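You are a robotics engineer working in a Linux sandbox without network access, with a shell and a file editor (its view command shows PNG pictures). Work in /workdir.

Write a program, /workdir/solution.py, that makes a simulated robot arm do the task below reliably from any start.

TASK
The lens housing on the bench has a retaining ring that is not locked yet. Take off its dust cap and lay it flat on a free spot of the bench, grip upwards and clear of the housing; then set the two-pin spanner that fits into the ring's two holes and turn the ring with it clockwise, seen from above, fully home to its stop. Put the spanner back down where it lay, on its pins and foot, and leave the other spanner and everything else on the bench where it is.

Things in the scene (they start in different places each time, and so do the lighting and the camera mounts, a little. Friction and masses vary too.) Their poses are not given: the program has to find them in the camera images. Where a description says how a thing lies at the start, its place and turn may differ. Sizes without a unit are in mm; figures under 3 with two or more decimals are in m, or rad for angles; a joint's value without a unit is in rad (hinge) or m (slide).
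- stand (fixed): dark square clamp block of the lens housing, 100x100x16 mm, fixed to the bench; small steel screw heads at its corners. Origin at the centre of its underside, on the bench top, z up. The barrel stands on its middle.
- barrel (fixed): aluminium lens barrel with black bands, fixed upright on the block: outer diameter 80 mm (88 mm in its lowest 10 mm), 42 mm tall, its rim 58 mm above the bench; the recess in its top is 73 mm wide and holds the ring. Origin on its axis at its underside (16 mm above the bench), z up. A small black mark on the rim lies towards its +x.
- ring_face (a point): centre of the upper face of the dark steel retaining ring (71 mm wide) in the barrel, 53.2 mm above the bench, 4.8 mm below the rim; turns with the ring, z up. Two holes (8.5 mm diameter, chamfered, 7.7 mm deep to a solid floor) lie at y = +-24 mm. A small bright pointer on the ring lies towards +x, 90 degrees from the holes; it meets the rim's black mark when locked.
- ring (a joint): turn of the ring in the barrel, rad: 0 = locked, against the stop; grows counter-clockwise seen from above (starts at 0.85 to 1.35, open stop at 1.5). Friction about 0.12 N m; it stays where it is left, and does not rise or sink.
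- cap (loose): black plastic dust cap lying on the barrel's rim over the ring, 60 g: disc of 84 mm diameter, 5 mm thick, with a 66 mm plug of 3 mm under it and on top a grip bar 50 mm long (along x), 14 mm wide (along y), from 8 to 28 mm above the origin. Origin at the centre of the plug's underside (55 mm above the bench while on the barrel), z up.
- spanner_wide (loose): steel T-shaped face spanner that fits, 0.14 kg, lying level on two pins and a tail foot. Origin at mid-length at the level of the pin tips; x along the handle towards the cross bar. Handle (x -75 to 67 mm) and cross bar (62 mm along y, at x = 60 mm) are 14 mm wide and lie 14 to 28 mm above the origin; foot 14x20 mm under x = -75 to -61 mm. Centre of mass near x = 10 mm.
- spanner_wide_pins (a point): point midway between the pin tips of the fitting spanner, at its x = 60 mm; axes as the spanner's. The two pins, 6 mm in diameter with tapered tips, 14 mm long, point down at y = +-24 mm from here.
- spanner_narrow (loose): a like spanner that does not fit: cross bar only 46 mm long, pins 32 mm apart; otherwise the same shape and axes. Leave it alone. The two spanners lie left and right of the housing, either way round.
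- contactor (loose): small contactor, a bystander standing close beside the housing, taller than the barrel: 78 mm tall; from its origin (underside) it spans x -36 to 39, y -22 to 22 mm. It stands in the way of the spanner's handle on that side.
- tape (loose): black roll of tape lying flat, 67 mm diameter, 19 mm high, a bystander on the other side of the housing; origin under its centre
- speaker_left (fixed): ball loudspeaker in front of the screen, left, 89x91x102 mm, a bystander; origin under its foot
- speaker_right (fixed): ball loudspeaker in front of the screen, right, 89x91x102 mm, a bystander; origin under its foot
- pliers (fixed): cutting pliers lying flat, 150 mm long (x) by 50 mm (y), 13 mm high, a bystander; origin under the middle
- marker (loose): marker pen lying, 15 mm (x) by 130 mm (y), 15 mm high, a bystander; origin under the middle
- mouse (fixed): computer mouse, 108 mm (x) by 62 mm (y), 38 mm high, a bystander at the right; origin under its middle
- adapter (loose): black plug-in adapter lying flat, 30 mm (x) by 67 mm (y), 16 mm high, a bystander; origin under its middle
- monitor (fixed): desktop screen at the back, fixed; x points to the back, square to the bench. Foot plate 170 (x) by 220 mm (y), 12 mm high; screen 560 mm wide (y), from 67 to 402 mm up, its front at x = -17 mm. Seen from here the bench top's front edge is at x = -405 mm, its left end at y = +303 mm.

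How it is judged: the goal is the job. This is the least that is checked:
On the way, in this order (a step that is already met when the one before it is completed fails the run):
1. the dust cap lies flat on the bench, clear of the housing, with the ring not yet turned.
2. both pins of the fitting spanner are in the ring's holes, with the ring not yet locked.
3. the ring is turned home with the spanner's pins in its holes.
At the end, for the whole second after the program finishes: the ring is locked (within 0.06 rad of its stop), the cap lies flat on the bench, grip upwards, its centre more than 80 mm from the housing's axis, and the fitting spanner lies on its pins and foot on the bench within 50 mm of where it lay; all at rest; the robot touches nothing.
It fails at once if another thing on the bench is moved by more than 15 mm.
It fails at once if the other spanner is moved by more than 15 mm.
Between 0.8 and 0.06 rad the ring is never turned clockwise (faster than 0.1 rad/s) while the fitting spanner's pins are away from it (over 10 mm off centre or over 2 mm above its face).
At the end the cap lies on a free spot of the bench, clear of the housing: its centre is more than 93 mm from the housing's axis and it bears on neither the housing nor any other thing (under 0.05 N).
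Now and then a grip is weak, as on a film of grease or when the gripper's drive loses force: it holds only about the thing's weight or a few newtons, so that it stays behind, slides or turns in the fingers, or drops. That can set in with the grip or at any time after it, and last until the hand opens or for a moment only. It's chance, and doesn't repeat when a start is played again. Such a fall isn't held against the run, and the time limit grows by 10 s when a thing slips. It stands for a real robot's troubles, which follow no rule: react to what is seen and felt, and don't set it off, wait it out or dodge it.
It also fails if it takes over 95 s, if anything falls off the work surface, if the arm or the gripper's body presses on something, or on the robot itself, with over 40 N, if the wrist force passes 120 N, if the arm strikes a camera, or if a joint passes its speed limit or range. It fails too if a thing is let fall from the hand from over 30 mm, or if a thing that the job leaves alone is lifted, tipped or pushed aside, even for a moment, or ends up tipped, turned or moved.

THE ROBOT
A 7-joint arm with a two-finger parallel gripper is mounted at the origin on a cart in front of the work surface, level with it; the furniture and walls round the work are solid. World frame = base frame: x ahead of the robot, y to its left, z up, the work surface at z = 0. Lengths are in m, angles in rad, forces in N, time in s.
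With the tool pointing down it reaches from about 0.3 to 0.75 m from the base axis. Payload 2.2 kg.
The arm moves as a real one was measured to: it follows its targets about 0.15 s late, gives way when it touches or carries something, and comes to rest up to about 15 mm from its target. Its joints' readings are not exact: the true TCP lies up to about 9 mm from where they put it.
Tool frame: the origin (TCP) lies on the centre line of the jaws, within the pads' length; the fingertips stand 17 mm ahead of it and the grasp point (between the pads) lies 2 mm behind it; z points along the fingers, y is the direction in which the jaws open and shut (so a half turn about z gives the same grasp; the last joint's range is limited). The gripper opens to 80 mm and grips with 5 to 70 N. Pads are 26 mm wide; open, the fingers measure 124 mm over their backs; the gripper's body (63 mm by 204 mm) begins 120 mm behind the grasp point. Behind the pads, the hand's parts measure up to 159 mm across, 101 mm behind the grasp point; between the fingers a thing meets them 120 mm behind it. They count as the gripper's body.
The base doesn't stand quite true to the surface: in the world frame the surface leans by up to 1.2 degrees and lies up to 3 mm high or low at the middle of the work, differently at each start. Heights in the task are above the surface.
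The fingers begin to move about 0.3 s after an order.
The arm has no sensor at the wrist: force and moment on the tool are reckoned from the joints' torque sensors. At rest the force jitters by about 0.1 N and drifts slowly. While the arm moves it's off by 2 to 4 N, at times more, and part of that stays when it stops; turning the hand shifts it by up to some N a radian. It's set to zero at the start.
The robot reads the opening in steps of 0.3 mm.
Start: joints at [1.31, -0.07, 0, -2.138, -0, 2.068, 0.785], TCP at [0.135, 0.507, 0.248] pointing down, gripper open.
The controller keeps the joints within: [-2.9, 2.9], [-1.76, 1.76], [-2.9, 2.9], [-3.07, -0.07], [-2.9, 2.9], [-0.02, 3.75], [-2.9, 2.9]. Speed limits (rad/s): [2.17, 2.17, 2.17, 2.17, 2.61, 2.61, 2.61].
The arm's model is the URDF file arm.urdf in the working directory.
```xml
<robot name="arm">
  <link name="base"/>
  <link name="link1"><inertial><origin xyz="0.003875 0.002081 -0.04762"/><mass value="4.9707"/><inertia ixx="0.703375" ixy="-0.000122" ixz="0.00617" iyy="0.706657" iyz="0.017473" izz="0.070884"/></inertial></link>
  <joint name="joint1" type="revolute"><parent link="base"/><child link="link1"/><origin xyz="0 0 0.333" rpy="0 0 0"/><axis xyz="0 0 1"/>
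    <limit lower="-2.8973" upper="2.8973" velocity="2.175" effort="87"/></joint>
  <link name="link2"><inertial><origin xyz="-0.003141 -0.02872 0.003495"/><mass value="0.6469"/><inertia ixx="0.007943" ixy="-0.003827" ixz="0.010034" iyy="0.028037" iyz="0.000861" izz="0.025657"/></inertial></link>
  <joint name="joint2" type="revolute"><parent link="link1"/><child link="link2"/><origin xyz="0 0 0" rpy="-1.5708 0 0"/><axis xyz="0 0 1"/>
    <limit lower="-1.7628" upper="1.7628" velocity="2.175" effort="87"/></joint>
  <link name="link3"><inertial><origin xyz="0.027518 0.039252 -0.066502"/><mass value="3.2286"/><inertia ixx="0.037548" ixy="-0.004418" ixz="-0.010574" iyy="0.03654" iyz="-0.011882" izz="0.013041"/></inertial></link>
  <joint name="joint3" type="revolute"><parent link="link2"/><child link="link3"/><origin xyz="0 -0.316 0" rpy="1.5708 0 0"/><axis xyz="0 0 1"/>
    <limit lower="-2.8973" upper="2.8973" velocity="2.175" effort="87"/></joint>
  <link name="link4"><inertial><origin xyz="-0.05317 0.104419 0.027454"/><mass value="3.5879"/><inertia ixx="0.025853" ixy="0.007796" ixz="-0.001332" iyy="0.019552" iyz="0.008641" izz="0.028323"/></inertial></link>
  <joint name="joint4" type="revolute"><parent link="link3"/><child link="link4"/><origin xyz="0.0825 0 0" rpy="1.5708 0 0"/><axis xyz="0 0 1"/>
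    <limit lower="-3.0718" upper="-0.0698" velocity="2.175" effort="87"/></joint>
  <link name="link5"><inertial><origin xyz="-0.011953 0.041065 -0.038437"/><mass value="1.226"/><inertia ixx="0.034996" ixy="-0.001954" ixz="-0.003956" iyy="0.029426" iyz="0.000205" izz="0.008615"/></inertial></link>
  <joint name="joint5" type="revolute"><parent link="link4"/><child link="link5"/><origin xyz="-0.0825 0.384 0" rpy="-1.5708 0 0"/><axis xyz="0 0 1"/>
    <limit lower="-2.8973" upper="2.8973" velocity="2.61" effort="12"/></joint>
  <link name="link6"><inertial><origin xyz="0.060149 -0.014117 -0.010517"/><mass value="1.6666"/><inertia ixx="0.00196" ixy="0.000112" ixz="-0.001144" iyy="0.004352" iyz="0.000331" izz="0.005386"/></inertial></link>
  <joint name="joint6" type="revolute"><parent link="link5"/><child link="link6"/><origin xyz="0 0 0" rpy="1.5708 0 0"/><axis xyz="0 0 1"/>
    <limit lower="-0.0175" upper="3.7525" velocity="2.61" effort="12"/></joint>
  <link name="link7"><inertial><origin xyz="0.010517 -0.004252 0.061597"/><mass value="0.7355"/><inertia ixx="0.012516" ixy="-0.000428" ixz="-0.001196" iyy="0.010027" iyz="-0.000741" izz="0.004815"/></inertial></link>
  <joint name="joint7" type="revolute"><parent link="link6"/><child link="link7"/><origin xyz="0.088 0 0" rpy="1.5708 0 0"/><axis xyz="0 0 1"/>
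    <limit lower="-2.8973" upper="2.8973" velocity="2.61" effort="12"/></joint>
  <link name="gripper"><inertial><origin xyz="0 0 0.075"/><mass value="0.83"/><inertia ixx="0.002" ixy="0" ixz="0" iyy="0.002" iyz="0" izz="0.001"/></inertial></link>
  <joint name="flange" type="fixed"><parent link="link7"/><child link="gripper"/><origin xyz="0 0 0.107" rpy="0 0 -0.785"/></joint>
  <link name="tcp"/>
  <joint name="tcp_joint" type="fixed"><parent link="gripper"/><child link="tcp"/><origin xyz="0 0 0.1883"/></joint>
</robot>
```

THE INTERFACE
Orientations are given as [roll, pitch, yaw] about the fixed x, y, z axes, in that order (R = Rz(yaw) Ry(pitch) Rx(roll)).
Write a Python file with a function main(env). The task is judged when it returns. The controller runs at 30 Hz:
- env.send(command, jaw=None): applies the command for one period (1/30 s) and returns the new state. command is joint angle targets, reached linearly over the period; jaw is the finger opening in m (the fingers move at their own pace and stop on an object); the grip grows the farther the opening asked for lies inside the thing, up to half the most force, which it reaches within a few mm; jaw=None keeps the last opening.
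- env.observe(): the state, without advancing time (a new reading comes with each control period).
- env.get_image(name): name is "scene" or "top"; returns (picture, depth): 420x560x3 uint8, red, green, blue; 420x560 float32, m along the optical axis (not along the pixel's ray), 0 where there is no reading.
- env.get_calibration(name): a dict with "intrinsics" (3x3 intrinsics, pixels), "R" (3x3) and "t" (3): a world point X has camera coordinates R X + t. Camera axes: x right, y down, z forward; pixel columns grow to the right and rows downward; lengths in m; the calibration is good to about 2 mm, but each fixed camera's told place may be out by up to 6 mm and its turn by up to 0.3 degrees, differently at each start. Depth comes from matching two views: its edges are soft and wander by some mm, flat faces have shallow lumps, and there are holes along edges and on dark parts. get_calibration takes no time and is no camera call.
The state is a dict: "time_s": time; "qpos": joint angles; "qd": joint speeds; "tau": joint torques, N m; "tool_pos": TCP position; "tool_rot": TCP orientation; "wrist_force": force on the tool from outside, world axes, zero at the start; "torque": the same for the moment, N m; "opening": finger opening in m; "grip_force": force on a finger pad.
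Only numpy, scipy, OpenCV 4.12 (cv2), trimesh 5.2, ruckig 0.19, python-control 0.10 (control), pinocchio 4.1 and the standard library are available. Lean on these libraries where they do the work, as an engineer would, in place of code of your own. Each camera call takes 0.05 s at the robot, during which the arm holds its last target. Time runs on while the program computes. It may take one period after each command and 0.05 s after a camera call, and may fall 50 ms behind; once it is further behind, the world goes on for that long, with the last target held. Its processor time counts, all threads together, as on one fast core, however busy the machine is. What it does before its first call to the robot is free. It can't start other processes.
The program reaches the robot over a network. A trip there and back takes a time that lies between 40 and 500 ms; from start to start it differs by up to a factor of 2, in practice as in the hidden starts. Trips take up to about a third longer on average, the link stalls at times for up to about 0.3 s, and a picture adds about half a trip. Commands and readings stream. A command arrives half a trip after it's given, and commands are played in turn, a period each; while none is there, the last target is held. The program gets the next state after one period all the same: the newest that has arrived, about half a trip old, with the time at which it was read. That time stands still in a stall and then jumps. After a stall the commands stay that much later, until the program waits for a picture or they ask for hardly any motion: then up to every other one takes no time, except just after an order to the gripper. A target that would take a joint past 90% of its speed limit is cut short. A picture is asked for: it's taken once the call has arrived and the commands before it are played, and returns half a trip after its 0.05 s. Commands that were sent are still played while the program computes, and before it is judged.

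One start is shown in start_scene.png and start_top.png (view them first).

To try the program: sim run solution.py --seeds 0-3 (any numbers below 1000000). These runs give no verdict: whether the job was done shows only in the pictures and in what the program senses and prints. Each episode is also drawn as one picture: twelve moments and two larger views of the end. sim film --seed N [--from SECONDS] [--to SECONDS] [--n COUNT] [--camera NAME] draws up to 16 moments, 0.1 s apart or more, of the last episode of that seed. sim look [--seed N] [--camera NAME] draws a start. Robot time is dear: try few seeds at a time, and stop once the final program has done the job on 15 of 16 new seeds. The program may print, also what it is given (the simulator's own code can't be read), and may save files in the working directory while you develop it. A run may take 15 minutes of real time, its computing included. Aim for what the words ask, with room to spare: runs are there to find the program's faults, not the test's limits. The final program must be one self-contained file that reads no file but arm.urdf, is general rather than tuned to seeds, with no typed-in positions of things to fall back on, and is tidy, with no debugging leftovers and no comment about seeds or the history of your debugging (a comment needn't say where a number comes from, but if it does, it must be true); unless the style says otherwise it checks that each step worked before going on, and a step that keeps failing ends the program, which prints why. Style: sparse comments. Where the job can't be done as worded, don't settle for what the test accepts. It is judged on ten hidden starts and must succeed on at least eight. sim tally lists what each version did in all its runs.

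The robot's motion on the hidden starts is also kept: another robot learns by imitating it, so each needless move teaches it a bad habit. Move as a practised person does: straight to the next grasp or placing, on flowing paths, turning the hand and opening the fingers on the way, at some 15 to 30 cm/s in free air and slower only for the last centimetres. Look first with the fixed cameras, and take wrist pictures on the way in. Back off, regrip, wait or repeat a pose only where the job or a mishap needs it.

View /workdir/start_scene.png

View /workdir/start_top.png

```bash
cd /workdir; ls -la; sim --help; sim run --help; sim look --help; sim film --help; nproc; python --version
```

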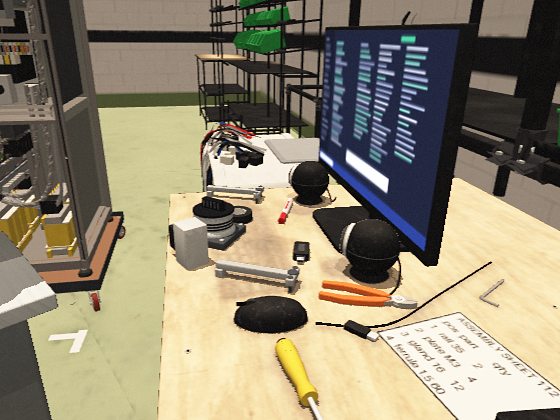

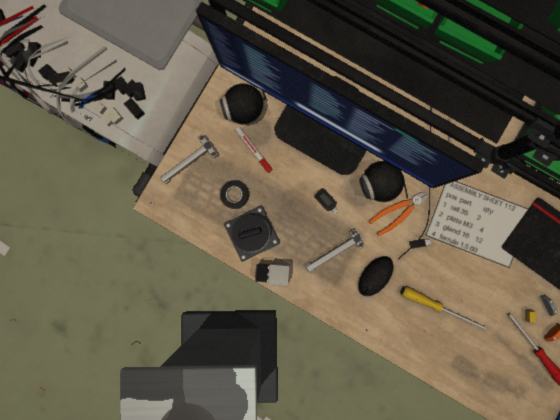

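```text
total 764
drwxr-xr-x  3 agent agent   4096 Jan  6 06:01 .
drwxr-xr-x 23 root  root    4096 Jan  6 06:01 ..
-rw-r--r--  1 agent agent   3568 Jan  1  1970 arm.urdf
drwxr-xr-x  2 agent agent   4096 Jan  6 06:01 pics
-rw-r--r--  1 agent agent 415024 Jan  1  1970 start_scene.png
-rw-r--r--  1 agent agent 344882 Jan  1  1970 start_top.png
usage: sim [-h] {run,look,film,tally} ...

positional arguments:
  {run,look,film,tally}

options:
  -h, --help            show this help message and exit
usage: sim run [-h] [--seeds SEEDS] [--film] program

positional arguments:
  program

options:
  -h, --help     show this help message and exit
  --seeds SEEDS
  --film
usage: sim look [-h] [--seed SEED] [--camera CAMERA]

options:
  -h, --help       show this help message and exit
  --seed SEED
  --camera CAMERA
usage: sim film [-h] [--seed SEED] [--from START] [--to STOP] [--n N]
                [--camera CAMERA]

options:
  -h, --help       show this help message and exit
  --seed SEED
  --from START
  --to STOP
  --n N
  --camera CAMERA
4
Python 3.13.15
```

```bash
cd /workdir; mkdir -p dev data; cat > dev/cap.py <<'E'
import numpy as np, time, pickle, os
def main(env):
    s=env.observe(); print(s)
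    out={}
    for n in ("top","scene"):
        out[n]=[]
        out[n+'_cal']=env.get_calibration(n); print(out[n+'_cal'])
        for i in range(4):
            out[n].append(env.get_image(n)); print(env.observe()['time_s'])
    out['s']=s
    pickle.dump(out,open('data/cap_%d.pkl'%(time.time()*1000),'wb'))
    print([a for a in dir(env) if a[0]!='_'])
E
sim run dev/cap.py --seeds 0-5; ls data pics
```

```text
seed 0: ran (3.73 s, 0.07 s of it while the program computed)
  peaks (forces smoothed over 0.04 s; joint_speed as a share of its limit): {'wrist_N': 0.06, 'joint_speed': 0.0}
  printed:
    {'time_s': 0.0, 'qpos': array([ 1.30998496e+00, -7.07539209e-02,  2.87645365e-05, -2.13983138e+00,
           -1.24632225e-07,  2.06787776e+00,  7.85028365e-01]), 'qd': array([-1.51450813e-03, -6.22371546e-04, -1.16568553e-03,  8.42095097e-05,
            6.57525906e-04,  2.24354279e-03,  5.86152452e-05]), 'tau': array([ -0.11057533, -28.15742619,  -0.15905911,  22.8849075 ,
             0.5564797 ,   2.45794284,   0.07233707]), 'tool_pos': array([0.13519318, 0.50660678, 0.24758488]), 'tool_rot': array([3.14159048e+00, 1.19969850e-03, 1.30998534e+00]), 'wrist_force': array([0., 0., 0.]), 'torque': array([-0.00144246, -0.00093304, -0.00216969]), 'grip_force': 0.0, 'opening': 0.080618}
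    {'intrinsics': array([[580.8900709 ,   0.        , 280.61869102],
           [  0.        , 580.8900709 , 196.41351296],
           [  0.        ,   0.        ,   1.        ]]), 'R': array([[ 0.0026836 , -0.99995076, -0.00955423],
           [-0.99808705, -0.00208823, -0.06178892],
           [ 0.06176592,  0.00970177, -0.99804351]]), 't': array([-0.2297518 ,  0.57235782,  1.34856867])}
    0.2667
    0.55
    0.825
    1.125
    {'intrinsics': array([[437.44979247,   0.        , 272.88609137],
           [  0.        , 437.44979247, 212.48923483],
           [  0.        ,   0.        ,   1.        ]]), 'R': array([[ 0.724254  , -0.68844556, -0.038715  ],
           [-0.26612759, -0.22729089, -0.93675768],
           [ 0.6361071 ,  0.68875363, -0.3478307 ]]), 't': array([-0.57137128,  0.14791782,  0.71002952])}
    1.4083
    1.7417
    2.05
    2.3417
    ['Unreachable', 'get_calibration', 'get_image', 'observe', 'send']
seed 1: ran (3.98 s, 0.05 s of it while the program computed)
  peaks (forces smoothed over 0.04 s; joint_speed as a share of its limit): {'wrist_N': 0.07, 'joint_speed': 0.0}
  printed:
    {'time_s': 0.0, 'qpos': array([ 1.31000340e+00, -7.07297763e-02,  3.39564446e-06, -2.13984075e+00,
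            5.35853750e-06,  2.06792933e+00,  7.84992375e-01]), 'qd': array([-1.40361061e-03, -1.78116419e-05,  1.51648275e-03,  1.35578627e-03,
            1.01202639e-03,  1.33995001e-03,  6.76114475e-04]), 'tau': array([ -0.47575866, -27.70750404,  -0.53389425,  23.02145929,
             0.57430256,   2.50274076,   0.07240335]), 'tool_pos': array([0.13519777, 0.50661524, 0.24757239]), 'tool_rot': array([-3.14158818e+00,  1.18164243e-03,  1.31001185e+00]), 'wrist_force': array([0., 0., 0.]), 'torque': array([ 0.00214107, -0.00489868,  0.00144932]), 'grip_force': 0.0, 'opening': 0.080618}
    {'intrinsics': array([[580.8900709 ,   0.        , 280.61869102],
           [  0.        , 580.8900709 , 196.41351296],
           [  0.        ,   0.        ,   1.        ]]), 'R': array([[-0.01919696, -0.99978919,  0.00728317],
           [-0.99959551,  0.01903934, -0.02112633],
           [ 0.02098321, -0.00768578, -0.99975029]]), 't': array([-0.2356105 ,  0.54388301,  1.35979126])}
    0.2917
    0.5583
    0.875
    1.2
    {'intrinsics': array([[437.44979247,   0.        , 272.88609137],
           [  0.        , 437.44979247, 212.48923483],
           [  0.        ,   0.        ,   1.        ]]), 'R': array([[ 0.72425638, -0.68937125, -0.01483115],
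           [-0.26409718, -0.2574644 , -0.92949705],
           [ 0.63695005,  0.67711104, -0.36853124]]), 't': array([-0.58094464,  0.14623618,  0.6838779 ])}
    1.5667
    1.8917
    2.2167
    2.5583
    ['Unreachable', 'get_calibration', 'get_image', 'observe', 'send']
seed 2: ran (3.4 s, 0.05 s of it while the program computed)
  peaks (forces smoothed over 0.04 s; joint_speed as a share of its limit): {'wrist_N': 0.04, 'joint_speed': 0.0}
  printed:
    {'time_s': 0.0, 'qpos': array([ 1.31002773e+00, -7.07388137e-02,  1.05148638e-05, -2.13983545e+00,
           -1.46745109e-05,  2.06794157e+00,  7.85004633e-01]), 'qd': array([ 1.14352043e-03,  8.43621129e-04,  1.00367849e-03, -1.86712202e-03,
            5.18216138e-04, -1.63711109e-04,  7.43711647e-05]), 'tau': array([-2.10384548e-02, -2.82511498e+01, -8.85255877e-02,  2.28585762e+01,
            5.63849507e-01,  2.45121338e+00,  4.65302667e-02]), 'tool_pos': array([0.13518779, 0.50662468, 0.24758066]), 'tool_rot': array([3.14157902e+00, 1.15507035e-03, 1.31004058e+00]), 'wrist_force': array([0., 0., 0.]), 'torque': array([ 0.00053922,  0.00281316, -0.00153215]), 'grip_force': 0.0, 'opening': 0.080618}
    {'intrinsics': array([[580.8900709 ,   0.        , 280.61869102],
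           [  0.        , 580.8900709 , 196.41351296],
           [  0.        ,   0.        ,   1.        ]]), 'R': array([[-0.02938223, -0.99939574, -0.01856967],
           [-0.99756965,  0.03049263, -0.06264972],
           [ 0.0631781 ,  0.01668375, -0.99786281]]), 't': array([-0.22398475,  0.56382118,  1.37140009])}
    0.2917
    0.55
    0.7583
    1.025
    {'intrinsics': array([[437.44979247,   0.        , 272.88609137],
           [  0.        , 437.44979247, 212.48923483],
           [  0.        ,   0.        ,   1.        ]]), 'R': array([[ 0.72722532, -0.68638911, -0.0036509 ],
           [-0.24580318, -0.25545351, -0.9350531 ],
           [ 0.64087763,  0.6808917 , -0.35448888]]), 't': array([-0.57886497,  0.12289816,  0.71111975])}
    1.2583
    1.5167
    1.7833
    2.0167
    ['Unreachable', 'get_calibration', 'get_image', 'observe', 'send']
seed 3: ran (3.87 s)
  peaks (forces smoothed over 0.04 s; joint_speed as a share of its limit): {'wrist_N': 0.04, 'joint_speed': 0.0}
  printed:
    {'time_s': 0.0, 'qpos': array([ 1.31001039e+00, -7.07401618e-02, -9.53280027e-05, -2.13983546e+00,
            2.96264511e-05,  2.06791713e+00,  7.85010409e-01]), 'qd': array([ 2.05086714e-04,  5.03066626e-04, -3.32459474e-04, -1.06317461e-03,
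           -9.61507515e-05, -1.14466546e-03,  9.66536421e-06]), 'tau': array([  0.51756551, -28.14223405,   0.471994  ,  22.86039237,
             0.5770557 ,   2.47199015,   0.07395704]), 'tool_pos': array([0.1352383 , 0.50660384, 0.24757922]), 'tool_rot': array([-3.14155990e+00,  1.17816884e-03,  1.30989077e+00]), 'wrist_force': array([0., 0., 0.]), 'torque': array([-0.00142498, -0.00198098, -0.00302926]), 'grip_force': 0.0, 'opening': 0.080618}
    {'intrinsics': array([[580.8900709 ,   0.        , 280.61869102],
           [  0.        , 580.8900709 , 196.41351296],
           [  0.        ,   0.        ,   1.        ]]), 'R': array([[-0.01239875, -0.99988229, -0.00903763],
           [-0.99779302,  0.01296147, -0.06512359],
           [ 0.06523306,  0.00821023, -0.99783628]]), 't': array([-0.23461218,  0.55461689,  1.36047367])}
    0.2333
    0.525
    0.8083
    1.175
    {'intrinsics': array([[437.44979247,   0.        , 272.88609137],
           [  0.        , 437.44979247, 212.48923483],
           [  0.        ,   0.        ,   1.        ]]), 'R': array([[ 0.74698849, -0.66385896,  0.03604822],
           [-0.20034895, -0.2764748 , -0.9399053 ],
           [ 0.63393098,  0.69487622, -0.33952694]]), 't': array([-0.56691717,  0.11024296,  0.70455348])}
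    1.5083
    1.825
    2.125
    2.4667
    ['Unreachable', 'get_calibration', 'get_image', 'observe', 'send']
seed 4: ran (3.96 s, 0.07 s of it while the program computed)
  peaks (forces smoothed over 0.04 s; joint_speed as a share of its limit): {'wrist_N': 0.03, 'joint_speed': 0.0}
  printed:
    {'time_s': 0.0, 'qpos': array([ 1.31000742e+00, -7.07280314e-02,  9.93024922e-06, -2.13981094e+00,
            8.94135025e-06,  2.06791883e+00,  7.84970424e-01]), 'qd': array([-0.00044553, -0.00094246, -0.00066508,  0.00038553,  0.00049355,
           -0.00040688,  0.00014011]), 'tau': array([ -0.32438804, -27.7210774 ,  -0.41059118,  23.00663208,
             0.5521299 ,   2.52881008,   0.04097011]), 'tool_pos': array([0.135194  , 0.50662543, 0.2475844 ]), 'tool_rot': array([-3.14158547e+00,  1.16407543e-03,  1.31004264e+00]), 'wrist_force': array([0., 0., 0.]), 'torque': array([ 0.00562659, -0.00404125,  0.00604232]), 'grip_force': 0.0, 'opening': 0.080618}
    {'intrinsics': array([[580.8900709 ,   0.        , 280.61869102],
           [  0.        , 580.8900709 , 196.41351296],
           [  0.        ,   0.        ,   1.        ]]), 'R': array([[-0.03282696, -0.99940707,  0.01038755],
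           [-0.99808101,  0.03223389, -0.05287035],
           [ 0.05250417, -0.01210319, -0.99854736]]), 't': array([-0.2314254 ,  0.58527768,  1.34067299])}
    0.325
    0.6667
    0.9583
    1.275
    {'intrinsics': array([[437.44979247,   0.        , 272.88609137],
           [  0.        , 437.44979247, 212.48923483],
           [  0.        ,   0.        ,   1.        ]]), 'R': array([[ 0.72192917, -0.69196336, -0.00223196],
           [-0.27858887, -0.28769771, -0.91630686],
           [ 0.63340865,  0.66213045, -0.40047066]]), 't': array([-0.57988286,  0.13788529,  0.69398973])}
    1.5667
    1.875
    2.2167
    2.5667
    ['Unreachable', 'get_calibration', 'get_image', 'observe', 'send']
seed 5: ran (3.24 s)
  peaks (forces smoothed over 0.04 s; joint_speed as a share of its limit): {'wrist_N': 0.04, 'joint_speed': 0.0}
  printed:
    {'time_s': 0.0, 'qpos': array([ 1.31001171e+00, -7.07596623e-02,  5.28620596e-06, -2.13986695e+00,
            1.24185469e-05,  2.06789257e+00,  7.84965045e-01]), 'qd': array([-0.00068891, -0.00164615,  0.0007157 , -0.00034411,  0.00071514,
           -0.00217813, -0.00088801]), 'tau': array([ -0.13001446, -28.33280547,  -0.19828893,  22.80954169,
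             0.54441077,   2.44051196,   0.08231788]), 'tool_pos': array([0.13518624, 0.5065987 , 0.24757267]), 'tool_rot': array([-3.14158208e+00,  1.21471863e-03,  1.31004602e+00]), 'wrist_force': array([0., 0., 0.]), 'torque': array([-0.00047551,  0.00127279,  0.0020403 ]), 'grip_force': 0.0, 'opening': 0.080618}
    {'intrinsics': array([[580.8900709 ,   0.        , 280.61869102],
           [  0.        , 580.8900709 , 196.41351296],
           [  0.        ,   0.        ,   1.        ]]), 'R': array([[-0.01987588, -0.99969504, -0.01465527],
           [-0.99735296,  0.02085049, -0.06965863],
           [ 0.06994296,  0.01323195, -0.99746323]]), 't': array([-0.23279866,  0.56660438,  1.36488204])}
    0.1167
    0.5167
    0.7417
    0.975
    {'intrinsics': array([[437.44979247,   0.        , 272.88609137],
           [  0.        , 437.44979247, 212.48923483],
           [  0.        ,   0.        ,   1.        ]]), 'R': array([[ 0.71257512, -0.70112963, -0.02557215],
           [-0.241966  , -0.21137692, -0.9469806 ],
           [ 0.6585508 ,  0.68098241, -0.32027146]]), 't': array([-0.57407535,  0.1669905 ,  0.66971607])}
    1.175
    1.425
    1.6417
    1.8833
    ['Unreachable', 'get_calibration', 'get_image', 'observe', 'send']
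6 run
data:
cap_1799215315367.pkl
cap_1799215315736.pkl
cap_1799215316438.pkl
cap_1799215317087.pkl
cap_1799215332043.pkl
cap_1799215333589.pkl

pics:
```

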